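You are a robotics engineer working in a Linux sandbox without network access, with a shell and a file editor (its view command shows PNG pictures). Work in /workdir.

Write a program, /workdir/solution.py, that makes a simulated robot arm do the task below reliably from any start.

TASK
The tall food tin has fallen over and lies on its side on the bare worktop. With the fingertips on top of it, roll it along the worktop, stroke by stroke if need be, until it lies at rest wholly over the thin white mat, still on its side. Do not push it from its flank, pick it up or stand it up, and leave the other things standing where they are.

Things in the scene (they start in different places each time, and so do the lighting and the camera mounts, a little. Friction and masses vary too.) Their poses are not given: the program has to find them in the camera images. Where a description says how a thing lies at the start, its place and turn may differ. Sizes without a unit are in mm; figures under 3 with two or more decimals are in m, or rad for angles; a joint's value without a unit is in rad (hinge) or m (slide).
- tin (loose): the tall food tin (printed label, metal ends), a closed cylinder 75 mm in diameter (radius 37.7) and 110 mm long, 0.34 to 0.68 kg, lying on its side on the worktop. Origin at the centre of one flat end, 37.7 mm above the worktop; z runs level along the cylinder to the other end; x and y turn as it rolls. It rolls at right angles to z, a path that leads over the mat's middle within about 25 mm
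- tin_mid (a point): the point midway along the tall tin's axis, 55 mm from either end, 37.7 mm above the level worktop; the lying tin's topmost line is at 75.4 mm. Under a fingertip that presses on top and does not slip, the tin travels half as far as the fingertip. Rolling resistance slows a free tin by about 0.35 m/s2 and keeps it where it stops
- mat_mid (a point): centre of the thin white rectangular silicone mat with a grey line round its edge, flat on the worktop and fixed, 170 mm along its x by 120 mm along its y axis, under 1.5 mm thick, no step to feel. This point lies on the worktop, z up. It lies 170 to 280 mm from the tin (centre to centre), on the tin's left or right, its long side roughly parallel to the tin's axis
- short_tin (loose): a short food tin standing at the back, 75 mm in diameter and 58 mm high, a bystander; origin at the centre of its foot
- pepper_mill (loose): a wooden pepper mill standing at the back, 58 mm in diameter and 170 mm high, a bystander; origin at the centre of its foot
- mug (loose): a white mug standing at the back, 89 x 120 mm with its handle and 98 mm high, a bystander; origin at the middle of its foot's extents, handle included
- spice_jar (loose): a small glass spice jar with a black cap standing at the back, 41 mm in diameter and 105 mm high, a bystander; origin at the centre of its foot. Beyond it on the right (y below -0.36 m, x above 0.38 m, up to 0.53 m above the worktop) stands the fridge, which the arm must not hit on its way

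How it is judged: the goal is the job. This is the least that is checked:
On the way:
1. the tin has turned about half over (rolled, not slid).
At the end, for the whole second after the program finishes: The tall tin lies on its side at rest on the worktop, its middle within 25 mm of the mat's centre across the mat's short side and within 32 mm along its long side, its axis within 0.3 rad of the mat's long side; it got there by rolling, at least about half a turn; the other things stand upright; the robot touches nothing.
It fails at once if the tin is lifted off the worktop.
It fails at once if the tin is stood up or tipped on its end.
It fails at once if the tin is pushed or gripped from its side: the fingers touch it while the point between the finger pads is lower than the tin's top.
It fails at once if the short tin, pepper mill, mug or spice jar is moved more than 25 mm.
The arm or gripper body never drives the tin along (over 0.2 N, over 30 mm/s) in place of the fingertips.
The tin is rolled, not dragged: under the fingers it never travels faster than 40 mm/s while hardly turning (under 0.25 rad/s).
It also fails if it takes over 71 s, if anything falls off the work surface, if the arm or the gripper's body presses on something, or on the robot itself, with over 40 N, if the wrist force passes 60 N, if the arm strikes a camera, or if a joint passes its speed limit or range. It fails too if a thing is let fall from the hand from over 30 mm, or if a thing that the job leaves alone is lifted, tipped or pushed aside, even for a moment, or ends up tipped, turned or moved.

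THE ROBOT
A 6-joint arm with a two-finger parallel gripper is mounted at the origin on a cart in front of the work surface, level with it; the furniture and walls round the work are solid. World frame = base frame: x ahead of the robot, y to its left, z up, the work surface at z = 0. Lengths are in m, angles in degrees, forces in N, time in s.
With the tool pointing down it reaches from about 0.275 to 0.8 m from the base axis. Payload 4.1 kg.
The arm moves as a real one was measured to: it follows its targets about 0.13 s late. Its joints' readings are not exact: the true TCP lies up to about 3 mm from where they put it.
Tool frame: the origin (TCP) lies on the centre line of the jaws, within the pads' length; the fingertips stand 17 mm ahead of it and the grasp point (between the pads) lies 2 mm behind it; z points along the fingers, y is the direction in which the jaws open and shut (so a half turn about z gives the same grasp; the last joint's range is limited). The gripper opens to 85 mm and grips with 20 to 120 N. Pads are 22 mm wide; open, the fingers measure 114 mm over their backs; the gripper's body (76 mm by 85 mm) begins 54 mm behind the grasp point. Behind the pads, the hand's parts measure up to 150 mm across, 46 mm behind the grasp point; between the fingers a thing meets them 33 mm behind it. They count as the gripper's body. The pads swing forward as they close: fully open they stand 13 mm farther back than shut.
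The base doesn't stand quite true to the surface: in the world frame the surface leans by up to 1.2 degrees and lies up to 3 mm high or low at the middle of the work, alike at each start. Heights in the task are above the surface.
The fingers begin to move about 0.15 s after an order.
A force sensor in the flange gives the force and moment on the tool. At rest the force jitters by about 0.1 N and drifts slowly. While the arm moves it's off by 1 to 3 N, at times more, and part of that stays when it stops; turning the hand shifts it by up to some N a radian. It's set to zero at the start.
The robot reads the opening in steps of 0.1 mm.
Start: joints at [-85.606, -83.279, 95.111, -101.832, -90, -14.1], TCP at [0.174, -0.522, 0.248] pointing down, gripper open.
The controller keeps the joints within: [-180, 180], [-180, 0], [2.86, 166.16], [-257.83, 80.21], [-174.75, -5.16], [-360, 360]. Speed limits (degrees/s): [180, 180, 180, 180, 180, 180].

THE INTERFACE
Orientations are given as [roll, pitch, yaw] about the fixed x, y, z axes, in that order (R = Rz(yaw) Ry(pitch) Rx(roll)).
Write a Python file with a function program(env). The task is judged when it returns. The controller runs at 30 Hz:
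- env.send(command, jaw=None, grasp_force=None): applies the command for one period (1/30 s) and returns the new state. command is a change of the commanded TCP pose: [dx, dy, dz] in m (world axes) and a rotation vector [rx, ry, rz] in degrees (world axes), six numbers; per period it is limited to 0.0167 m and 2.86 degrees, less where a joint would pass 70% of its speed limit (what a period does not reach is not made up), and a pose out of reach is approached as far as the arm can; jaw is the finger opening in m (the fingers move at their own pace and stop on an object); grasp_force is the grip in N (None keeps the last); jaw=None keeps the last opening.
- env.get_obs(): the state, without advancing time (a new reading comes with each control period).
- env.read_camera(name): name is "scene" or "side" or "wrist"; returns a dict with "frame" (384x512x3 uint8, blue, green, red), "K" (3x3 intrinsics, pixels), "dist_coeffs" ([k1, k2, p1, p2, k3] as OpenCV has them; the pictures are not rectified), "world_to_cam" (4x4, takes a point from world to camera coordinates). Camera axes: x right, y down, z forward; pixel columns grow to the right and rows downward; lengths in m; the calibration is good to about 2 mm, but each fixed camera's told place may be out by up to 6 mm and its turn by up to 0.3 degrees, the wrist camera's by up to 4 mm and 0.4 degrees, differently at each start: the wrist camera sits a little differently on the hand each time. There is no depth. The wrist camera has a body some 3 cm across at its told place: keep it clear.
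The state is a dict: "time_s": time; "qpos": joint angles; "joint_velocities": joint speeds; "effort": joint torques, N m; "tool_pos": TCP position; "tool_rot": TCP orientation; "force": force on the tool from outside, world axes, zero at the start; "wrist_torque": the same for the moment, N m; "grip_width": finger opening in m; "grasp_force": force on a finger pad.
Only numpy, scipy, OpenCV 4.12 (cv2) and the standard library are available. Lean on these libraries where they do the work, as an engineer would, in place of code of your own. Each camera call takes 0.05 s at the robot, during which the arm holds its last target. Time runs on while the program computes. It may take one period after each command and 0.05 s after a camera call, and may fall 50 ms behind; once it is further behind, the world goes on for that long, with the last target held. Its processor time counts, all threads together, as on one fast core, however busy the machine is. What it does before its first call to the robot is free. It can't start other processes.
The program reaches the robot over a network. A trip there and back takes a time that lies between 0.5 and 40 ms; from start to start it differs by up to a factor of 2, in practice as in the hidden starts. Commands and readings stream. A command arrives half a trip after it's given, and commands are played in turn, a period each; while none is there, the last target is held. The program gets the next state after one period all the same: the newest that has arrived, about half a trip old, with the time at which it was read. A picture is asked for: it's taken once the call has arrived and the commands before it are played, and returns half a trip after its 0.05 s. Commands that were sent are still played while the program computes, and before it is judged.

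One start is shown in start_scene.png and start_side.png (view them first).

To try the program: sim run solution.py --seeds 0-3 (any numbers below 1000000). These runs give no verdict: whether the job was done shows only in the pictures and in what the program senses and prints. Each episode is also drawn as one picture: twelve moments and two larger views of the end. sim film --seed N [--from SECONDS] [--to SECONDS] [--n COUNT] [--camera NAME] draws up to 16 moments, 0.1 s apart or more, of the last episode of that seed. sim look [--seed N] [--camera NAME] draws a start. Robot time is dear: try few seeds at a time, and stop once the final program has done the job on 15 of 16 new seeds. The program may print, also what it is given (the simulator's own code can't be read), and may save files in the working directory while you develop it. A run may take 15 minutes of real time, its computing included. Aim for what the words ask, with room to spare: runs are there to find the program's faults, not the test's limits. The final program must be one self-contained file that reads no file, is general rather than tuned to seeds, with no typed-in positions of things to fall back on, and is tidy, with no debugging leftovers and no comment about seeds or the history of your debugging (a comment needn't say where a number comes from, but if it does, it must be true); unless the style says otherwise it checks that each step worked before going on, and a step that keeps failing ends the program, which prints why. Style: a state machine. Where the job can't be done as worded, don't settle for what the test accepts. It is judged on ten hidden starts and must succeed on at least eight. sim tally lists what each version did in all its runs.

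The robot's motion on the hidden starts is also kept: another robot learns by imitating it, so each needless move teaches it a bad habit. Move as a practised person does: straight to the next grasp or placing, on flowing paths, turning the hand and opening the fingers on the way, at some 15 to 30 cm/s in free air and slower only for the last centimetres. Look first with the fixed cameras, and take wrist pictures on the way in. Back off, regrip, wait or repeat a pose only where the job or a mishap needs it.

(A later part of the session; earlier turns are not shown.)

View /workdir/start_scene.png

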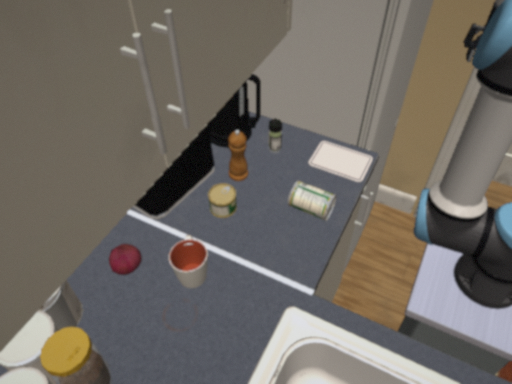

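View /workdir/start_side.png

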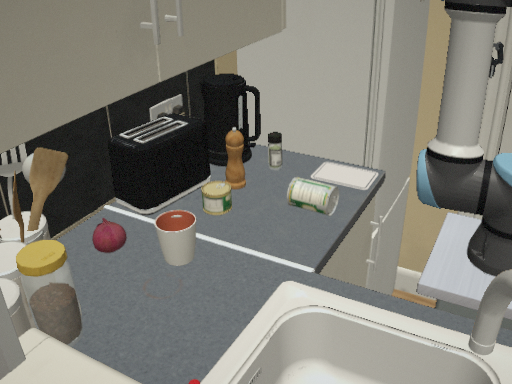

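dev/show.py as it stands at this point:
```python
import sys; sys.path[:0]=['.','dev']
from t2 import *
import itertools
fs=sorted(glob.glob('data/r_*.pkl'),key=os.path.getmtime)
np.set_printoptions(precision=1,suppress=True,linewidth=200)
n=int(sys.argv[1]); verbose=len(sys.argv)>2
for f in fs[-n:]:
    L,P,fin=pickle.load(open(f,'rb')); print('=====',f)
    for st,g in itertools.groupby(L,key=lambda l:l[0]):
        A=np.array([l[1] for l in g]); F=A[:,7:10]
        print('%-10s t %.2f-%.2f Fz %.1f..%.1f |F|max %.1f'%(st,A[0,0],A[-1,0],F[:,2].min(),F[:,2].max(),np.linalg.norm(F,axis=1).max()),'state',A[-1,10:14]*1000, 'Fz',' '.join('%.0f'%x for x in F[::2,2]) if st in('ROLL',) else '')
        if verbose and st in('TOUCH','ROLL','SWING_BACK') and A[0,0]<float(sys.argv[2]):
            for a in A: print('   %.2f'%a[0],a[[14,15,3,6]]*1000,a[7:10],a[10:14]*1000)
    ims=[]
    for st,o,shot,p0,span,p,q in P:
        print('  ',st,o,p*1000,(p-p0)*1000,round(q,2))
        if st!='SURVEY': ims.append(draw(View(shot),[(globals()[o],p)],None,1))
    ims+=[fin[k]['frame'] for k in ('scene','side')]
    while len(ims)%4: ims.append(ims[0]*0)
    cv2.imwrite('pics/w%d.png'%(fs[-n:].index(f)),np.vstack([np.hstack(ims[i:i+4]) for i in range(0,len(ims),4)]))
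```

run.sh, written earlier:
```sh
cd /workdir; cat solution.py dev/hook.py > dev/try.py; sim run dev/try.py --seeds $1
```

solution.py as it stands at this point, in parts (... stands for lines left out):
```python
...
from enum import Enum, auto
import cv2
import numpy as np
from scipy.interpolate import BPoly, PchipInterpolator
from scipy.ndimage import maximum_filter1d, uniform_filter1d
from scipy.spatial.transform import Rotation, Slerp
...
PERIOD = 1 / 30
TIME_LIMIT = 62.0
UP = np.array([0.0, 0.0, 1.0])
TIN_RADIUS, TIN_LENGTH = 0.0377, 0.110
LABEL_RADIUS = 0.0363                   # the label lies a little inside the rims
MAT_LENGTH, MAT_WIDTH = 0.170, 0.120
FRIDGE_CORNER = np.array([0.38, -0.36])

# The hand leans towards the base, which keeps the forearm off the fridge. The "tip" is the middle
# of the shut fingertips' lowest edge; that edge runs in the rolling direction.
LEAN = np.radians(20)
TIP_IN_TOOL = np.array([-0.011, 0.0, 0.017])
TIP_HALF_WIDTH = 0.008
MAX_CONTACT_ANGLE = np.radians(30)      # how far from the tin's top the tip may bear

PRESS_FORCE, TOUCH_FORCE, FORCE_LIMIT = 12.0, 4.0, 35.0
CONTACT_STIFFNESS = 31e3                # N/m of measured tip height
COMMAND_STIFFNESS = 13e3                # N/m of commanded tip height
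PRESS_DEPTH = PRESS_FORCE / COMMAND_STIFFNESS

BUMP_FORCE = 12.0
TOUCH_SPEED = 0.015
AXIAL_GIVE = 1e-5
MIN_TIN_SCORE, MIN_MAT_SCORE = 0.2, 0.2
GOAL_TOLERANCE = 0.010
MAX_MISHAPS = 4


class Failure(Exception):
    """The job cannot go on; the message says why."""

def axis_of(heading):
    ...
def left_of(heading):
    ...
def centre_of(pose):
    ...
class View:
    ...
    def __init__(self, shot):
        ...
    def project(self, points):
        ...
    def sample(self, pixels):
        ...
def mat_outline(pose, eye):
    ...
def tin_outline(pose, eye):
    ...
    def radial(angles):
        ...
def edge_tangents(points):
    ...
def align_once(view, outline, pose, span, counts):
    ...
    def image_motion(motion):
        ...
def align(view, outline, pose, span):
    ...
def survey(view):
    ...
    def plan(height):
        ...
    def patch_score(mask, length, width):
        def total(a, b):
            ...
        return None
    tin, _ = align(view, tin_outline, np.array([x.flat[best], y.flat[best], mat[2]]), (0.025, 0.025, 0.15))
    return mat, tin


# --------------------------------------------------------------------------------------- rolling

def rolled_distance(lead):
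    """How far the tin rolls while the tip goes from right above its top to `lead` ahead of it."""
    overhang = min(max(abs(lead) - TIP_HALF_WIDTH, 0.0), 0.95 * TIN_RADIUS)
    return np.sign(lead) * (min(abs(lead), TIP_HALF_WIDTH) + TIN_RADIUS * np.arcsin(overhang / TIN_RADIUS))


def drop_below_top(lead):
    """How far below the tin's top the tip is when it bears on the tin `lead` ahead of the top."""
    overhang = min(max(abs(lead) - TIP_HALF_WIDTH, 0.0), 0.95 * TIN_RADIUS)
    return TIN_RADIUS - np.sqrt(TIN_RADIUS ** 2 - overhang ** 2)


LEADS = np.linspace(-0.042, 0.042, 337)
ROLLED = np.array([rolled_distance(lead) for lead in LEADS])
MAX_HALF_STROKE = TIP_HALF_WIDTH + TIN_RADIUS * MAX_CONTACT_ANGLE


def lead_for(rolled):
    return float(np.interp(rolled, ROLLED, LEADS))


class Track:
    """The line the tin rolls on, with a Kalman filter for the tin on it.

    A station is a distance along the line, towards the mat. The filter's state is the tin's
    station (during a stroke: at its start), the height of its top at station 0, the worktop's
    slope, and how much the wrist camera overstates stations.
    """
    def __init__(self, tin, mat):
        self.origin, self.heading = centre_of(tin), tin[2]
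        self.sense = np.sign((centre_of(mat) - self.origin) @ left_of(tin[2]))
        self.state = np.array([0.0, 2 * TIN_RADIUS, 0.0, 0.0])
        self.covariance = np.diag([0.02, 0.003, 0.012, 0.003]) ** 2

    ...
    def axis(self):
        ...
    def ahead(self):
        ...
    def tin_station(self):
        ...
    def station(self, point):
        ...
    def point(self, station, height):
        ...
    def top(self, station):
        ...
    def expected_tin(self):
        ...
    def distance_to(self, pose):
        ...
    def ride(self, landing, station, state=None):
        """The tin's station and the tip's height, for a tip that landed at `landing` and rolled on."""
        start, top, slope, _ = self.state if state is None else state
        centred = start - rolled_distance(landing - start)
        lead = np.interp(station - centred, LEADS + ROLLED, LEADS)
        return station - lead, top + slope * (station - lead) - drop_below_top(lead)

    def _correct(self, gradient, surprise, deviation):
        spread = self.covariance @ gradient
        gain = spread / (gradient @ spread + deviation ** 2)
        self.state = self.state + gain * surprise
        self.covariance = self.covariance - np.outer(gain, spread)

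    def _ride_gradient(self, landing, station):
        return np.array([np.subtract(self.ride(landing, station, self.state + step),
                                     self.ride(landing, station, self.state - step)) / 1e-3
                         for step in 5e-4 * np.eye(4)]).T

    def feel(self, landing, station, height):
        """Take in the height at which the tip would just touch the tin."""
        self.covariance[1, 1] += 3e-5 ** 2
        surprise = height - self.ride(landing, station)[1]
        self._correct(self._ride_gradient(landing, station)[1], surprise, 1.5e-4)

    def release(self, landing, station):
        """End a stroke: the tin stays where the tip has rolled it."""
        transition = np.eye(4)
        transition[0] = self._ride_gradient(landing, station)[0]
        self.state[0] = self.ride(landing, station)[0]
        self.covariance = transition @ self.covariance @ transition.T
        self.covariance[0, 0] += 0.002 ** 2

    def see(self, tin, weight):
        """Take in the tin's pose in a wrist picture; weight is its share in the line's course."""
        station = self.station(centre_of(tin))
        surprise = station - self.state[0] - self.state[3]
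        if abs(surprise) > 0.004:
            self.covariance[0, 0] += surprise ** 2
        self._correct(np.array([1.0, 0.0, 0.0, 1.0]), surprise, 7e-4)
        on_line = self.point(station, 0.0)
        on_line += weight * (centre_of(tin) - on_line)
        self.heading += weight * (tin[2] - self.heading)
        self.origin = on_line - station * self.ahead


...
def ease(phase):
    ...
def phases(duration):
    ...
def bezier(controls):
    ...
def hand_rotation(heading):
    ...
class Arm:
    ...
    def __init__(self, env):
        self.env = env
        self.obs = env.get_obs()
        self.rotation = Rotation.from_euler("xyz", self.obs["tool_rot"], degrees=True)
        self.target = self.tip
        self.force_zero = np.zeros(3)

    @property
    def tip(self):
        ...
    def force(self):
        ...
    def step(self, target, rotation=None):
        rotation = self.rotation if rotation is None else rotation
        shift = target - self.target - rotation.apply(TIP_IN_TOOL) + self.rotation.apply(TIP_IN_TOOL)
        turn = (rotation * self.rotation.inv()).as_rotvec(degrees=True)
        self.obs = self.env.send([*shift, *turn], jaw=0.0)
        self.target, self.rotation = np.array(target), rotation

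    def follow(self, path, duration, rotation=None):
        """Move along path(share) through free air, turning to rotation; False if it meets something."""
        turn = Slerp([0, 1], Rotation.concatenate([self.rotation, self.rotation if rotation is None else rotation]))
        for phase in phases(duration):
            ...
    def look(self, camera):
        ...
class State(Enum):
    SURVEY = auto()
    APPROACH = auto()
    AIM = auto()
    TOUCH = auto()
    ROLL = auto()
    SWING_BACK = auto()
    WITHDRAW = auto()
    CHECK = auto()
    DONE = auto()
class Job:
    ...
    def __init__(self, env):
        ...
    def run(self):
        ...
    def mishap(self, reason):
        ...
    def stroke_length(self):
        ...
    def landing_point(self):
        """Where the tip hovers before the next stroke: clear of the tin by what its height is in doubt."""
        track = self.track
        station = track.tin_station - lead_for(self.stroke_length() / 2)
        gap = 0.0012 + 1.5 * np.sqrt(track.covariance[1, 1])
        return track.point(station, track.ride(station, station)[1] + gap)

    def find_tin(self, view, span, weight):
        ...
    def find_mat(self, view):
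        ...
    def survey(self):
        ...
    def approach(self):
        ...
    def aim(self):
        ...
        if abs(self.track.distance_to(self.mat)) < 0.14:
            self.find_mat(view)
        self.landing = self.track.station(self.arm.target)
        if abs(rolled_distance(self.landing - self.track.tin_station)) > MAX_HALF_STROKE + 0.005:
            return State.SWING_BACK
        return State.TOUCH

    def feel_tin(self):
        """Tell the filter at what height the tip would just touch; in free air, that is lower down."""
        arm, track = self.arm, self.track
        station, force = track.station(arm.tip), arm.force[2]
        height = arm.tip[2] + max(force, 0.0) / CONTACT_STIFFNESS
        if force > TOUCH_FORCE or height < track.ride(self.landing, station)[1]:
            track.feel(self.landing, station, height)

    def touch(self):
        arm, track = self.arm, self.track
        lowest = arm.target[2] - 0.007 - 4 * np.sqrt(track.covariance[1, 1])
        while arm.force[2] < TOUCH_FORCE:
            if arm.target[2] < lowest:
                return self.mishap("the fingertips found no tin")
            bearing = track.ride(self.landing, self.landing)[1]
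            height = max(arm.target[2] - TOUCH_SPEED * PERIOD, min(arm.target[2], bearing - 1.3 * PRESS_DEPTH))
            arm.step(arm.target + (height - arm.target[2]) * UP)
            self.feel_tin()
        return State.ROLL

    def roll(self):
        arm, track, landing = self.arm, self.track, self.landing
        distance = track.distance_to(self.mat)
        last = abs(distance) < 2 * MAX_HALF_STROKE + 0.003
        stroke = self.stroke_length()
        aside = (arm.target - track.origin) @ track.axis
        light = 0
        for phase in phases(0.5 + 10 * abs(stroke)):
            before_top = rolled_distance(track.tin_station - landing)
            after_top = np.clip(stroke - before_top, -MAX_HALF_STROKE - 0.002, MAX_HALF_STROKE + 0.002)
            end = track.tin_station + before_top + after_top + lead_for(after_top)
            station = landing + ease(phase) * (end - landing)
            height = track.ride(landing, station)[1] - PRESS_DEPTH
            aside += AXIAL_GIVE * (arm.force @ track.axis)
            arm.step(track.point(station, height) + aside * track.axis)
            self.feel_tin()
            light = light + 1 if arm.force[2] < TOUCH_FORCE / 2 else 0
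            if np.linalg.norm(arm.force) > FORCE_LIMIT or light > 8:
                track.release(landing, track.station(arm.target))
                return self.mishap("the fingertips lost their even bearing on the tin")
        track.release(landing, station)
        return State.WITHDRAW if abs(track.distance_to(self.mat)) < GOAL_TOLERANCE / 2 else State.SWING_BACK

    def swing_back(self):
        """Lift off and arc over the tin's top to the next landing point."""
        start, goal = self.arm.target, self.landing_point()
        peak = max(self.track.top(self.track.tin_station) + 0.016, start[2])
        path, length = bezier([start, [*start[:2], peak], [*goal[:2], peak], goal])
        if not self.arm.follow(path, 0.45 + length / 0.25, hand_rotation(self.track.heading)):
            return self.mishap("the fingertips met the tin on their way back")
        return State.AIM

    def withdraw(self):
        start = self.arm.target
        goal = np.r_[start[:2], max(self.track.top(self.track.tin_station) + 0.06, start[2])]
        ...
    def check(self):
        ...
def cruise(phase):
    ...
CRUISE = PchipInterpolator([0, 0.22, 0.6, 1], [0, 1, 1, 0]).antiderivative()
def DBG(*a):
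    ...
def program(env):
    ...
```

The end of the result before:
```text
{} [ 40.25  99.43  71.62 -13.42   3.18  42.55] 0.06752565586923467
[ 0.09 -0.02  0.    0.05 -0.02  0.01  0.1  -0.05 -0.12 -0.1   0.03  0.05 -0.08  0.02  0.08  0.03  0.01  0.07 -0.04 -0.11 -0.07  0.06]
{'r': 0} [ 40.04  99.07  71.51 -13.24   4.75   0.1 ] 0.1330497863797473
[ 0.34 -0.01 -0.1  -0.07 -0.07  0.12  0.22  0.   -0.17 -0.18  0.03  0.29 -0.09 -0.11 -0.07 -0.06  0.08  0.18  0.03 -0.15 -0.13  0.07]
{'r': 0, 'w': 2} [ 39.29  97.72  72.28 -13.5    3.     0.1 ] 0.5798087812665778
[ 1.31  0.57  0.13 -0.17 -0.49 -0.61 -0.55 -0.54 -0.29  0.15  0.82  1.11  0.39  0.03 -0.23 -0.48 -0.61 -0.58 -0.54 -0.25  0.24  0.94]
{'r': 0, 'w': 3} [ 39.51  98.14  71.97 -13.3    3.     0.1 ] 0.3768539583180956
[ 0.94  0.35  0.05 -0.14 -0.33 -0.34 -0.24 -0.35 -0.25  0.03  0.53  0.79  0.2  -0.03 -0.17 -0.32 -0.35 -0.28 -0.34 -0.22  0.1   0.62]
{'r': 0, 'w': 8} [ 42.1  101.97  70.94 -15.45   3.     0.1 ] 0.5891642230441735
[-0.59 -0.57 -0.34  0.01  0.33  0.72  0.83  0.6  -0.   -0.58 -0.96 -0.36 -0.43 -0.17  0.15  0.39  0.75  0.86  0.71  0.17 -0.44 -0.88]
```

```bash
cd /workdir; python3 - <<'E'
s=open('solution.py').read()
def rep(a,b):
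    global s
    assert a in s,a
    s=s.replace(a,b)
def between(a,b,new):
    global s
    i=s.index(a); j=s.index(b,i); s=s[:i]+new+s[j:]
rep("[-0.011, 0.0, 0.017]","[-0.007, 0.0, 0.0165]")
rep("TIP_HALF_WIDTH = 0.008","TIP_HALF_WIDTH = 0.0048")
rep("np.radians(30) ","np.radians(33) ")
rep("CONTACT_STIFFNESS = 31e3","CONTACT_STIFFNESS = 30e3")
rep("COMMAND_STIFFNESS = 13e3","COMMAND_STIFFNESS = 8e3 ")
rep("= 12.0, 4.0, 35.0","= 11.0, 4.0, 35.0")
rep("0.2, 0.2\n","0.25, 0.3\n")
between("def rolled_distance","class Track",'''# Rolling without slip, tabulated against the tip's lead over the tin's top: how far the tin has
# rolled since the lead was zero, and how far below the top the tip then bears.
LEADS = np.linspace(-0.04, 0.04, 321)
FLAT_LEADS = np.clip(LEADS, -TIP_HALF_WIDTH, TIP_HALF_WIDTH)
CONTACT_ANGLES = np.arcsin((LEADS - FLAT_LEADS) / TIN_RADIUS)
ROLLED = FLAT_LEADS + TIN_RADIUS * CONTACT_ANGLES
DROPS = TIN_RADIUS * (1 - np.cos(CONTACT_ANGLES))
MAX_HALF_STROKE = TIP_HALF_WIDTH + TIN_RADIUS * MAX_CONTACT_ANGLE


def rolled_for(lead):
    return np.interp(lead, LEADS, ROLLED)


def lead_for(rolled):
    return np.interp(rolled, ROLLED, LEADS)


''')
s=s.replace("rolled_distance","rolled_for")
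rep("drop_below_top(lead)","np.interp(lead, LEADS, DROPS)")
rep("[0.02, 0.003, 0.012, 0.003]) ** 2\n","[0.02, 0.004, 0.012, 0.0025]) ** 2\n")
between("    def _correct","    def see",'''    def _ride_gradient(self, landing, station):
        """The derivatives of ride() by the state, which runs along the last axis."""
        return np.stack([np.subtract(self.ride(landing, station, self.state + step),
                                     self.ride(landing, station, self.state - step)) / 1e-3
                         for step in 5e-4 * np.eye(4)], axis=-1)

    def feel(self, landing, prior, touches):
        """Refit the state to all (station, height) touches of a stroke and the (state, covariance) before it."""
        stations, heights = np.transpose(touches)
        information = np.linalg.inv(prior[1])
        for _ in range(2):
            gradient = self._ride_gradient(landing, stations)[1] / TOUCH_DEVIATION
            surprise = (heights - self.ride(landing, stations)[1]) / TOUCH_DEVIATION
            self.covariance = np.linalg.inv(information + gradient.T @ gradient)
            self.state = self.state + self.covariance @ (gradient.T @ surprise + information @ (prior[0] - self.state))

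    def release(self, landing, station):
        """End a stroke: the tin stays about where the tip has rolled it."""
        transition = np.eye(4)
        transition[0] = self._ride_gradient(landing, station)[0]
        self.state[0] = self.ride(landing, station)[0]
        self.covariance = transition @ self.covariance @ transition.T + np.diag([0.002, 3e-4, 0.002, 3e-4]) ** 2

''')
rep('''        self._correct(np.array([1.0, 0.0, 0.0, 1.0]), surprise, 7e-4)
''','''        spread = self.covariance[0] + self.covariance[3]
        gain = spread / (spread[0] + spread[3] + SIGHT_DEVIATION ** 2)
        self.state = self.state + gain * surprise
        self.covariance = self.covariance - np.outer(gain, spread)
''')
rep("GOAL_TOLERANCE = ","TOUCH_DEVIATION, SIGHT_DEVIATION = 0.0004, 0.0008\nGOAL_TOLERANCE = ")
rep("        self.force_zero = np.zeros(3)\n","        self.force_zero = np.zeros(3)\n        self.recent_forces = deque([self.force_zero], maxlen=8)\n")
rep("np.array(target), rotation\n","np.array(target), rotation\n        self.recent_forces.append(self.obs[\"force\"])\n\n    def tare(self):\n        self.force_zero = np.median(self.recent_forces, axis=0)\n")
rep("from enum","from collections import deque\nfrom enum")
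rep("gap = 0.0012 + 1.5 *","gap = 0.0012 + 1.2 *")
between("    def feel_tin","    def swing_back",'''    def touch(self):
        """Sink onto the tin; creep once the tip is lower than the tin can be expected."""
        arm, track = self.arm, self.track
        arm.tare()
        expected = track.ride(self.landing, self.landing)[1] - PRESS_DEPTH - 2 * np.sqrt(track.covariance[1, 1])
        while arm.force[2] < TOUCH_FORCE:
            if arm.target[2] < expected - 0.004:
                return self.mishap("the fingertips found no tin")
            arm.step(arm.target - (TOUCH_SPEED if arm.target[2] > expected else TOUCH_SPEED / 3) * PERIOD * UP)
        return State.ROLL

    def roll(self):
        """One stroke over the tin's top, at an even pressure."""
        arm, track, landing = self.arm, self.track, self.landing
        prior, touches = (track.state.copy(), track.covariance.copy()), []
        stroke = self.stroke_length()
        aside = (arm.target - track.origin) @ track.axis
        excess, light = None, 0
        for phase in phases(0.5 + 12 * abs(stroke)):
            # The height at which the tip would just touch; in free air, it is lower than the tip.
            here, height = track.station(arm.tip), arm.tip[2] + max(arm.force[2], 0.0) / CONTACT_STIFFNESS
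            bearing = arm.force[2] >= TOUCH_FORCE
            if bearing or height < track.ride(landing, here)[1]:
                touches.append((here, height))
                track.feel(landing, prior, touches)
            light = 0 if bearing else light + 1
            if np.linalg.norm(arm.force) > FORCE_LIMIT or light > 10:
                track.release(landing, track.station(arm.target))
                return self.mishap("the fingertips lost their even bearing on the tin")

            before_top = rolled_for(track.tin_station - landing)
            after_top = np.clip(stroke - before_top, -MAX_HALF_STROKE - 0.002, MAX_HALF_STROKE + 0.002)
            end = track.tin_station + before_top + after_top + lead_for(after_top)
            station = landing + ease(phase) * (end - landing)
            height = track.ride(landing, station)[1] - PRESS_DEPTH
            excess = 0.6 * (arm.target[2] - height if excess is None else excess)
            aside += AXIAL_GIVE * (arm.force @ track.axis)
            arm.step(track.point(station, height + excess) + aside * track.axis)
        track.release(landing, station)
        return State.WITHDRAW if abs(track.distance_to(self.mat)) < GOAL_TOLERANCE / 2 else State.SWING_BACK

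''')
open('solution.py','w').write(s)
E
bash dev/run.sh 2; python3 dev/show.py 1 8
```

View /workdir/pics/w0.png

```text
seed 2: ran (21.47 s)
  peaks (forces smoothed over 0.04 s; joint_speed as a share of its limit): {'wrist_N': 23.49, 'joint_speed': 0.35}
  printed:
    tin on the mat: -0 mm across and -7 mm along from its centre, turned -0.04 rad
    log 186219427643
seed 2 drawn, picture: /workdir/pics/film_16_2.png
1 run
===== data/r_186219427643.pkl
APPROACH   t 0.09-3.82 Fz -2.7..2.5 |F|max 3.8 state [ 8.7 75.4  0.   0.1] Fz 
TOUCH      t 3.91-4.54 Fz -0.4..4.6 |F|max 4.9 state [ 8.7 75.4  0.   0.1] Fz 
   3.91 [-14.2 -14.2  76.3  77.5] [ 0.7  1.  -0.1] [ 8.7 75.4  0.   0.1]
   3.94 [-14.2 -14.2  75.8  77.2] [1.4 1.3 0.2] [ 8.7 75.4  0.   0.1]
   3.98 [-14.2 -14.2  75.3  76.8] [0.7 0.9 0. ] [ 8.7 75.4  0.   0.1]
   4.01 [-14.2 -14.2  74.8  76.5] [ 1.6  0.8 -0.3] [ 8.7 75.4  0.   0.1]
   4.04 [-14.2 -14.2  74.3  76. ] [ 1.6  0.1 -0.4] [ 8.7 75.4  0.   0.1]
   4.08 [-14.2 -14.2  73.8  75.6] [ 1.8  0.3 -0.2] [ 8.7 75.4  0.   0.1]
   4.11 [-14.2 -14.2  73.3  75.1] [1.1 0.7 0.3] [ 8.7 75.4  0.   0.1]
   4.14 [-14.2 -14.2  72.8  74.6] [0.3 0.1 0.2] [ 8.7 75.4  0.   0.1]
   4.17 [-14.2 -14.2  72.3  74.1] [-0.2  0.3  0.2] [ 8.7 75.4  0.   0.1]
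   4.21 [-14.2 -14.2  71.8  73.7] [0.  1.2 0.5] [ 8.7 75.4  0.   0.1]
   4.24 [-14.2 -14.2  71.3  73.1] [0.4 0.7 0. ] [ 8.7 75.4  0.   0.1]
   4.28 [-14.2 -14.2  70.8  72.7] [1.2 0.7 0.1] [ 8.7 75.4  0.   0.1]
   4.31 [-14.2 -14.2  70.3  72.2] [ 1.2  0.6 -0.1] [ 8.7 75.4  0.   0.1]
   4.34 [-14.2 -14.2  69.8  71.7] [ 1.8  0.8 -0.2] [ 8.7 75.4  0.   0.1]
   4.38 [-14.2 -14.2  69.3  71.2] [1.1 0.7 0.1] [ 8.7 75.4  0.   0.1]
   4.41 [-14.2 -14.2  68.8  70.7] [1.5 0.9 0.3] [ 8.7 75.4  0.   0.1]
   4.44 [-14.2 -14.2  68.3  70.2] [ 1.4  1.2 -0. ] [ 8.7 75.4  0.   0.1]
   4.47 [-14.2 -14.2  67.8  69.7] [0.9 1.5 0.8] [ 8.7 75.4  0.   0.1]
   4.51 [-14.2 -14.2  67.3  69.2] [0.  2.2 2.1] [ 8.7 75.4  0.   0.1]
   4.54 [-14.2 -14.2  66.8  68.8] [-0.4  1.5  4.6] [ 8.7 75.4  0.   0.1]
ROLL       t 4.58-5.61 Fz 7.9..21.9 |F|max 23.4 state [ 8.7 72.9  2.2  0.1] Fz 8 11 11 9 10 9 11 16 19 21 16 10 10 11 11 13
   4.58 [-14.1 -14.3  67.1  68.4] [-1.1  3.7  7.9] [ 9.1 73.8 -0.1 -0.2]
   4.61 [-14.  -14.4  67.2  68.1] [-2.5  3.2 10. ] [ 9.1 73.7 -0.1 -0.3]
   4.64 [-13.5 -14.4  67.4  68. ] [-3.2  4.  11.4] [ 9.1 73.6 -0.1 -0.3]
   4.67 [-12.7 -14.4  67.6  68. ] [-2.8  3.9 11.2] [ 9.2 73.5 -0.1 -0.3]
   4.71 [-11.4 -14.2  67.9  68. ] [-2.4  3.7 11.1] [ 9.2 73.5 -0.1 -0.3]
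   4.74 [ -9.6 -13.7  68.3  68.1] [-2.1  4.2 10.4] [ 9.2 73.5 -0.1 -0.3]
   4.78 [ -7.4 -13.   68.8  68.3] [-0.9  4.1  9.5] [ 9.1 73.4 -0.2 -0.3]
   4.81 [ -4.5 -11.9  69.3  68.6] [-1.5  5.2  9. ] [ 9.  73.3 -0.3 -0.1]
   4.84 [ -1.2 -10.4  69.8  68.9] [-1.9  5.4  9.8] [ 8.7 73.1 -0.5  0.1]
   4.88 [ 2.6 -8.4 70.3 69.3] [-1.3  3.6 10.2] [ 8.4 73.  -0.8  0.4]
   4.91 [ 6.8 -5.9 70.7 69.7] [-3.   3.8  9.4] [ 8.1 72.8 -1.   0.7]
   4.94 [11.4 -3.  70.9 70.2] [-2.7  3.5 10.8] [ 7.7 72.6 -1.4  1.1]
   4.97 [16.4  0.5 71.  70.7] [-4.4  3.8 10.7] [ 7.5 72.5 -1.6  1.3]
   5.01 [21.5  4.3 71.  71.1] [-4.5  3.5 12.3] [ 7.4 72.4 -1.7  1.4]
   5.04 [26.9  8.6 71.  71.5] [-7.9  3.7 16.2] [ 7.3 72.4 -1.7  1.4]
   5.08 [32.3 13.2 71.  71.8] [-5.3  4.1 17.8] [ 7.5 72.5 -1.6  1.3]
   5.11 [37.8 18.1 71.1 72.1] [-6.1  2.  19.3] [ 7.6 72.5 -1.4  1.1]
   5.14 [43.1 23.3 71.2 72.3] [-7.8  1.9 21.9] [ 7.8 72.6 -1.2  0.9]
   5.17 [48.3 28.5 71.1 72.5] [-7.2  1.9 21.1] [ 8.1 72.7 -0.7  0.7]
   5.21 [53.2 33.9 71.  72.6] [-5.9  0.9 19. ] [ 8.3 72.8  0.4  0.5]
   5.24 [57.9 39.2 70.6 72.6] [-2.8  1.7 16.4] [ 8.4 72.8  1.7  0.4]
   5.28 [62.1 44.4 70.2 72.5] [ 1.   1.  14.3] [ 8.4 72.8  2.8  0.4]
   5.31 [65.9 49.4 69.6 72.3] [ 1.9  0.9 10.1] [ 8.4 72.8  3.1  0.4]
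   5.34 [69.2 54.1 69.  72. ] [ 2.6 -0.2 10.7] [ 8.4 72.8  2.9  0.4]
   5.38 [72.  58.6 68.4 71.6] [2.6 0.6 9.7] [ 8.4 72.8  2.8  0.4]
   5.41 [74.3 62.6 67.9 71.2] [ 2.4  0.5 10.8] [ 8.4 72.8  2.8  0.4]
   5.44 [76.1 66.2 67.6 70.7] [ 2.6 -0.7 10.9] [ 8.4 72.8  2.8  0.4]
   5.47 [77.4 69.4 67.3 70.2] [ 3.6 -2.3 10.9] [ 8.4 72.9  2.8  0.3]
   5.51 [78.2 72.  67.1 69.7] [ 1.4 -2.1 11.3] [ 8.5 72.9  2.8  0.3]
   5.54 [78.6 74.2 67.  69.4] [ 1.7 -2.3 12.4] [ 8.5 72.9  2.7  0.3]
   5.58 [78.8 75.9 67.  69.1] [ 2.3 -1.5 12.6] [ 8.6 72.9  2.5  0.2]
   5.61 [78.9 77.1 67.1 68.8] [ 2.9 -2.2 12.3] [ 8.7 72.9  2.2  0.1]
SWING_BACK t 5.64-6.31 Fz -1.5..12.5 |F|max 13.0 state [56.  72.9  2.2  0.1] Fz 
   5.64 [78.9 78.  67.1 68.7] [ 3.  -1.7 12.5] [56.  72.9  2.2  0.1]
   5.67 [78.8 78.5 67.5 68.6] [ 3.  -2.6 12.1] [56.  72.9  2.2  0.1]
   5.71 [78.8 78.8 68.5 68.6] [ 3.8 -2.6 12. ] [56.  72.9  2.2  0.1]
   5.74 [78.5 79.  70.2 68.6] [ 4.2 -1.9  9.8] [56.  72.9  2.2  0.1]
   5.78 [77.8 79.  72.5 68.9] [ 4.5 -1.7  6.4] [56.  72.9  2.2  0.1]
   5.81 [76.2 78.8 75.3 69.5] [ 2.9 -0.2  1.4] [56.  72.9  2.2  0.1]
   5.84 [73.4 78.4 78.2 70.4] [ 0.6  0.2 -0.8] [56.  72.9  2.2  0.1]
   5.88 [69.6 77.5 80.7 71.9] [ 0.6 -1.  -1.3] [56.  72.9  2.2  0.1]
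   5.91 [64.9 76.  82.6 74. ] [ 0.7 -1.  -0.9] [56.  72.9  2.2  0.1]
   5.94 [59.6 73.8 83.7 76.4] [ 0.2 -0.8 -1.1] [56.  72.9  2.2  0.1]
   5.97 [54.2 70.6 84.  78.6] [-0.2 -0.  -1. ] [56.  72.9  2.2  0.1]
   6.01 [48.8 66.8 83.5 80.5] [ 0.2 -0.2 -0.9] [56.  72.9  2.2  0.1]
   6.04 [43.9 62.3 82.3 81.9] [-0.3  1.2  0.2] [56.  72.9  2.2  0.1]
   6.08 [39.7 57.5 80.5 82.6] [-0.7  0.4  1.2] [56.  72.9  2.2  0.1]
   6.11 [36.5 52.7 78.1 82.6] [0.5 0.4 0.1] [56.  72.9  2.2  0.1]
   6.14 [34.5 48.  75.6 82. ] [ 0.4  0.7 -0.3] [56.  72.9  2.2  0.1]
   6.17 [33.5 43.8 73.3 80.8] [0.9 1.9 0.3] [56.  72.9  2.2  0.1]
   6.21 [33.2 40.4 71.6 79. ] [ 0.3  1.3 -0.6] [56.  72.9  2.2  0.1]
   6.24 [33.1 37.8 70.7 77. ] [ 0.6  0.5 -1. ] [56.  72.9  2.2  0.1]
   6.28 [33.1 36.  70.3 75.1] [ 0.8 -0.6 -1.4] [56.  72.9  2.2  0.1]
   6.31 [33.1 34.8 70.2 73.4] [ 0.9  0.9 -1.5] [56.  72.9  2.2  0.1]
TOUCH      t 6.41-6.44 Fz 2.2..4.6 |F|max 5.0 state [51.3 72.9  2.3  0.1] Fz 
   6.41 [33.1 33.4 69.7 71. ] [-0.7  0.3  2.2] [51.3 72.9  2.3  0.1]
   6.44 [33.1 33.2 69.2 70.7] [-1.5  1.1  4.6] [51.3 72.9  2.3  0.1]
ROLL       t 6.47-7.51 Fz 6.1..17.0 |F|max 18.0 state [51.5 73.  -2.9 -0.1] Fz 6 10 10 11 11 13 15 16 17 14 13 12 14 13 16 17
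   6.47 [33.1 33.1 69.3 70.5] [-2.9  1.3  6.1] [51.  72.9  4.6  0.2]
   6.51 [33.3 33.1 69.3 70.3] [-4.3  1.4  8.5] [51.1 72.9  4.2  0.2]
   6.54 [33.7 33.  69.4 70.1] [-4.5  1.8 10. ] [51.2 72.9  3.6  0.2]
   6.58 [34.6 33.1 69.5 70. ] [-5.1  1.9 10.2] [51.2 72.9  3.   0.1]
   6.61 [35.8 33.3 69.7 70. ] [-5.5  2.4 10.4] [51.3 72.9  2.5  0.1]
   6.64 [37.6 33.7 69.9 70.1] [-5.6  3.  11.3] [51.4 72.9  2.1  0.1]
   6.67 [39.9 34.4 70.3 70.2] [-5.   2.9 10.8] [51.4 72.9  1.7  0. ]
   6.71 [42.7 35.5 70.6 70.3] [-3.4  3.  10.3] [51.4 72.9  1.4  0. ]
   6.74 [46.  37.  70.9 70.6] [-3.2  3.5 11.4] [51.4 73.   0.9 -0. ]
   6.78 [49.7 39.  71.2 70.8] [-4.   3.7 11.4] [51.4 73.   0.5 -0. ]
   6.81 [53.9 41.4 71.4 71.1] [-2.9  3.5 13.5] [51.4 73.  -0.  -0. ]
   6.84 [58.5 44.4 71.5 71.4] [-4.   3.2 13. ] [51.4 73.  -0.5 -0. ]
   6.88 [63.4 47.8 71.5 71.7] [-5.   2.6 15.3] [51.3 73.  -1.2 -0. ]
   6.91 [68.5 51.6 71.5 72. ] [-6.3  2.9 14.5] [51.3 73.  -1.8  0. ]
   6.94 [73.7 55.9 71.4 72.2] [-5.   3.  15.7] [51.2 73.  -2.4  0. ]
   6.97 [79.1 60.5 71.4 72.3] [-6.7  1.1 15.7] [51.2 73.  -2.6  0. ]
   7.01 [84.5 65.3 71.3 72.4] [-5.4  1.5 17. ] [51.2 73.  -2.5  0. ]
   7.04 [89.8 70.3 71.1 72.4] [-5.9  2.7 16.1] [51.3 73.  -1.8  0. ]
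   7.08 [95.  75.5 70.7 72.4] [-4.2  1.1 14. ] [51.3 72.9 -1.3  0. ]
   7.11 [99.9 80.8 70.1 72.3] [-1.7  1.  14. ] [51.3 72.9 -1.2  0. ]
   7.14 [104.5  86.1  69.3  72.1] [ 1.1  0.5 12.8] [51.3 72.9 -1.4  0. ]
   7.17 [108.6  91.2  68.5  71.7] [-0.5  0.1 11.3] [51.3 73.  -2.   0. ]
   7.21 [112.3  96.2  67.7  71.2] [-0.5 -0.6 11.8] [51.2 73.  -2.6  0. ]
   7.24 [115.5 100.9  66.9  70.6] [-0.9 -1.9 12.2] [51.1 73.  -2.9  0. ]
   7.28 [118.2 105.2  66.1  70. ] [-1.1 -3.6 14.1] [51.1 73.  -3.   0. ]
   7.31 [120.5 109.2  65.5  69.3] [-1.7 -2.4 13.5] [51.1 73.  -3.   0. ]
   7.34 [122.2 112.7  65.   68.5] [-4.1 -2.  13.4] [51.1 73.  -3.   0. ]
   7.38 [123.5 115.8  64.6  67.9] [-3.1 -2.7 15.5] [51.2 73.  -2.9  0. ]
   7.41 [124.5 118.5  64.3  67.3] [-3.2 -4.5 16.2] [51.2 73.  -2.9 -0. ]
   7.44 [125.1 120.6  64.2  66.8] [-3.4 -4.8 16.6] [51.3 73.  -2.9 -0. ]
   7.47 [125.4 122.4  64.2  66.4] [-3.7 -4.8 16.9] [51.4 73.  -2.9 -0.1]
   7.51 [125.6 123.7  64.2  66.1] [-2.9 -4.6 15.9] [51.5 73.  -2.9 -0.1]
SWING_BACK t 7.54-8.24 Fz -2.2..16.5 |F|max 17.3 state [98.6 73.  -2.9 -0.1] Fz 
   7.54 [125.6 124.7  64.2  65.9] [-3.3 -4.7 16.3] [98.6 73.  -2.9 -0.1]
   7.58 [125.6 125.3  64.6  65.8] [-2.6 -4.5 16.5] [98.6 73.  -2.9 -0.1]
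   7.61 [125.6 125.7  65.5  65.7] [-1.7 -4.2 16.3] [98.6 73.  -2.9 -0.1]
   7.64 [125.4 126.   67.2  65.8] [-1.  -3.8 13.2] [98.6 73.  -2.9 -0.1]
   7.67 [124.7 126.   69.5  66. ] [ 1.1 -3.4  8.7] [98.6 73.  -2.9 -0.1]
   7.71 [123.4 125.8  72.4  66.6] [ 2.6 -1.9  2.6] [98.6 73.  -2.9 -0.1]
   7.74 [120.9 125.4  75.5  67.6] [ 0.8 -0.7 -0.8] [98.6 73.  -2.9 -0.1]
   7.78 [117.3 124.5  78.3  69.1] [-0.8  0.9 -2.2] [98.6 73.  -2.9 -0.1]
   7.81 [112.8 123.2  80.7  71.2] [-1.4 -1.5 -1.1] [98.6 73.  -2.9 -0.1]
   7.84 [107.5 121.1  82.3  73.7] [-1.6 -3.  -1.8] [98.6 73.  -2.9 -0.1]
   7.88 [101.9 118.2  83.2  76.2] [-0.9 -2.2 -0.3] [98.6 73.  -2.9 -0.1]
   7.91 [ 96.3 114.4  83.3  78.4] [-1.2 -2.2  0.1] [98.6 73.  -2.9 -0.1]
   7.94 [ 90.8 110.   82.7  80.2] [-1.1 -1.3  0.3] [98.6 73.  -2.9 -0.1]
   7.97 [ 85.9 105.1  81.5  81.5] [-0.7 -0.9  0.9] [98.6 73.  -2.9 -0.1]
   8.01 [ 81.7 100.   79.6  82.1] [ 0.3 -0.3  1.8] [98.6 73.  -2.9 -0.1]
   8.04 [78.5 94.9 77.3 82. ] [-0.2  1.4  0.8] [98.6 73.  -2.9 -0.1]
   8.07 [76.5 90.2 74.8 81.3] [-1.2  0.6  2.3] [98.6 73.  -2.9 -0.1]
   8.11 [75.5 85.9 72.6 80. ] [1.6 0.3 2.1] [98.6 73.  -2.9 -0.1]
   8.14 [75.2 82.4 71.  78.2] [-0.2  0.6  0.6] [98.6 73.  -2.9 -0.1]
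   8.18 [75.1 79.8 70.  76.3] [-0.2  0.1 -0.2] [98.6 73.  -2.9 -0.1]
   8.21 [75.1 78.  69.7 74.4] [-0.4  0.6 -0.9] [98.6 73.  -2.9 -0.1]
   8.24 [75.1 76.8 69.6 72.7] [-0.6  0.8 -0.8] [98.6 73.  -2.9 -0.1]
TOUCH      t 8.33-8.33 Fz 7.2..7.2 |F|max 7.7 state [91.8 73.  -2.9 -0.1] Fz 
ROLL       t 8.37-9.43 Fz 7.5..16.5 |F|max 17.2 state [92.  73.2 -6.  -0.3] Fz 10 13 12 12 12 12 12 15 16 13 9 9 8 10 12 14 15
SWING_BACK t 9.47-10.17 Fz -2.5..14.3 |F|max 15.1 state [137.6  73.2  -6.   -0.3] Fz 
TOUCH      t 10.26-10.26 Fz 14.2..14.2 |F|max 15.7 state [130.3  73.2  -6.1  -0.3] Fz 
ROLL       t 10.29-11.26 Fz 8.7..17.1 |F|max 18.1 state [130.4  73.2  -7.1  -0.4] Fz 15 17 15 13 13 12 13 15 16 15 11 9 9 10 11
SWING_BACK t 11.29-11.96 Fz -3.2..11.8 |F|max 12.0 state [173.   73.2  -7.1  -0.4] Fz 
TOUCH      t 12.06-12.12 Fz 1.1..4.7 |F|max 5.1 state [167.8  73.2  -7.1  -0.4] Fz 
ROLL       t 12.16-13.06 Fz 7.6..18.3 |F|max 19.5 state [167.5  73.2  -7.1  -0.3] Fz 8 12 13 13 13 13 15 18 16 12 10 8 9 10
SWING_BACK t 13.09-13.72 Fz -2.0..10.9 |F|max 11.2 state [204.8  73.2  -7.1  -0.3] Fz 
TOUCH      t 13.82-13.95 Fz -0.2..5.9 |F|max 6.5 state [200.6  73.2  -7.1  -0.4] Fz 
ROLL       t 13.98-14.82 Fz 7.5..16.7 |F|max 17.3 state [200.5  73.2  -7.   -0.4] Fz 10 14 14 14 13 14 15 16 13 11 9 7 8
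SWING_BACK t 14.85-15.45 Fz -1.1..8.0 |F|max 8.4 state [230.   73.2  -7.   -0.4] Fz 
TOUCH      t 15.54-15.74 Fz -0.9..4.8 |F|max 5.0 state [228.2  73.2  -7.   -0.5] Fz 
ROLL       t 15.78-16.57 Fz 6.9..15.7 |F|max 16.5 state [228.   73.2  -7.2  -0.4] Fz 9 14 14 14 14 14 16 15 14 9 7 8 8
WITHDRAW   t 16.61-17.27 Fz -2.7..8.4 |F|max 8.7 state [256.6  73.2  -7.2  -0.4] Fz 
SWING_BACK t 17.38-18.11 Fz -2.6..0.7 |F|max 2.9 state [243.3  73.2  -7.2  -0.4] Fz 
TOUCH      t 18.20-18.67 Fz -0.9..4.7 |F|max 4.8 state [255.6  73.2  -7.2  -0.4] Fz 
ROLL       t 18.70-19.23 Fz 8.6..13.2 |F|max 14.3 state [255.4  73.2  -7.8  -0.4] Fz 9 13 13 13 12 12 13 13 13
WITHDRAW   t 19.27-19.93 Fz -2.1..13.3 |F|max 13.9 state [260.   73.2  -7.8  -0.4] Fz 
   SURVEY mat_outline [ 453.6 -140.3  -66.7] [ -1.4  -0.3 -66.7] 0.71
   SURVEY tin_outline [ 470.8  104.4 -116.7] [ -4.2  -0.6 -50. ] 0.62
   APPROACH tin_outline [472.3  95.4 -96.7] [ 1.5 -9.  20. ] 0.51
   AIM tin_outline [472.1  95.4 -92.5] [-0.2  0.   4.2] 0.51
   AIM tin_outline [467.9  53.1 -94.6] [0.2 4.8 0. ] 0.5
   AIM tin_outline [ 464.    13.1 -111.3] [  0.4   7.  -16.7] 0.51
   AIM tin_outline [ 460.2  -25.1 -102.9] [0.8 7.4 0. ] 0.53
   AIM mat_outline [ 455.5 -153.3  -41.7] [  1.9 -13.   25. ] 0.57
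   AIM tin_outline [ 456.1  -62.2 -107.1] [ 0.3  5.4 -4.2] 0.64
   AIM mat_outline [ 453.1 -174.4 -106.7] [ -2.3 -21.1 -65. ] 0.51
   AIM tin_outline [ 452.6  -94.8 -109.2] [ 0.2  4.4 -4.2] 0.64
   AIM mat_outline [ 455.2 -154.5  -61.7] [ 2.1 19.9 45. ] 0.57
   AIM tin_outline [ 450.3 -122.1 -107.1] [0.8 2.1 0. ] 0.65
   AIM mat_outline [ 452.1 -151.4  -61.7] [-3.1  3.1  0. ] 0.5
   CHECK tin_outline [ 448.4 -137.4  -65.4] [ 1.5 13.3 41.7] 0.5
   CHECK mat_outline [ 453.8 -155.7  -61.7] [ 1.7 -4.3  0. ] 0.7
   AIM tin_outline [ 446.3 -149.7 -102.9] [ -2.2 -12.3 -37.5] 0.6
   AIM mat_outline [ 453.8 -154.9  -61.7] [0.1 0.8 0. ] 0.72
   CHECK tin_outline [ 446.5 -155.3 -100.8] [ -0.1  -1.2 -16.7] 0.54
   CHECK mat_outline [ 453.8 -155.3  -61.7] [-0.  -0.4  0. ] 0.7
```

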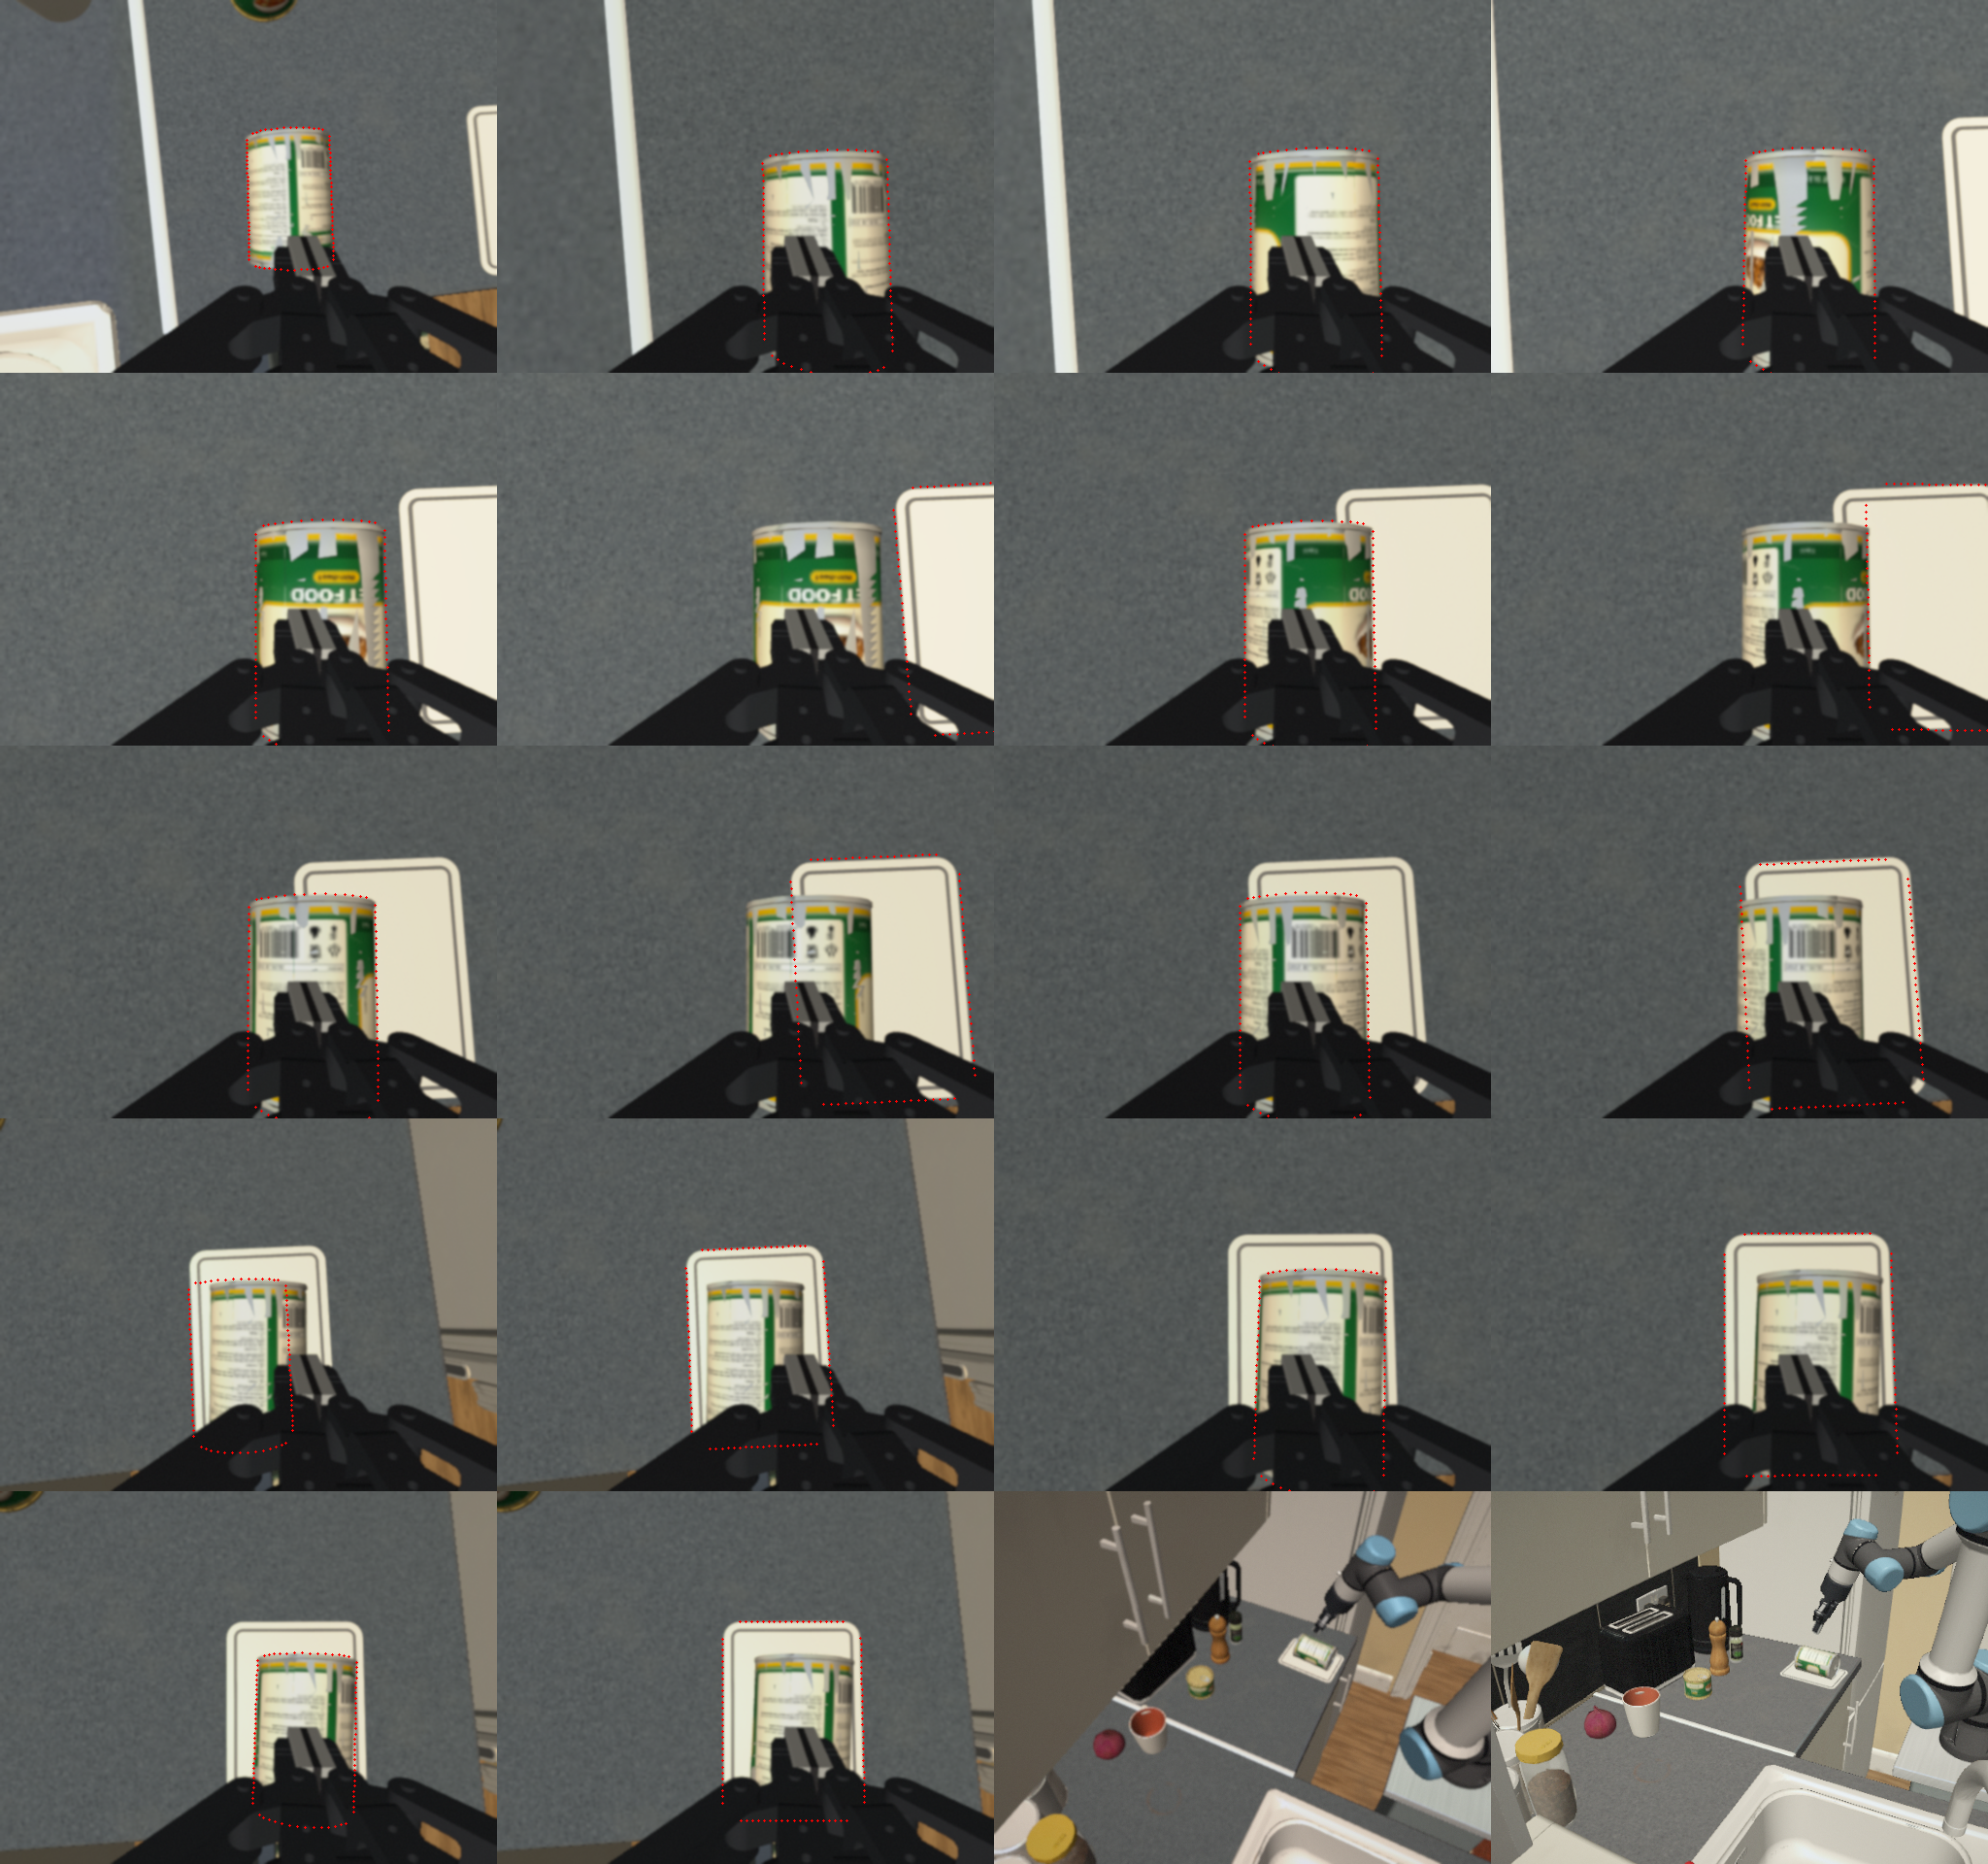

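```bash
cd /workdir; sim film --seed 2 --from 7.2 --to 8.4 --n 12 --camera wrist
```

```text
picture: /workdir/pics/part_0_2.png
```

View /workdir/pics/part_0_2.png

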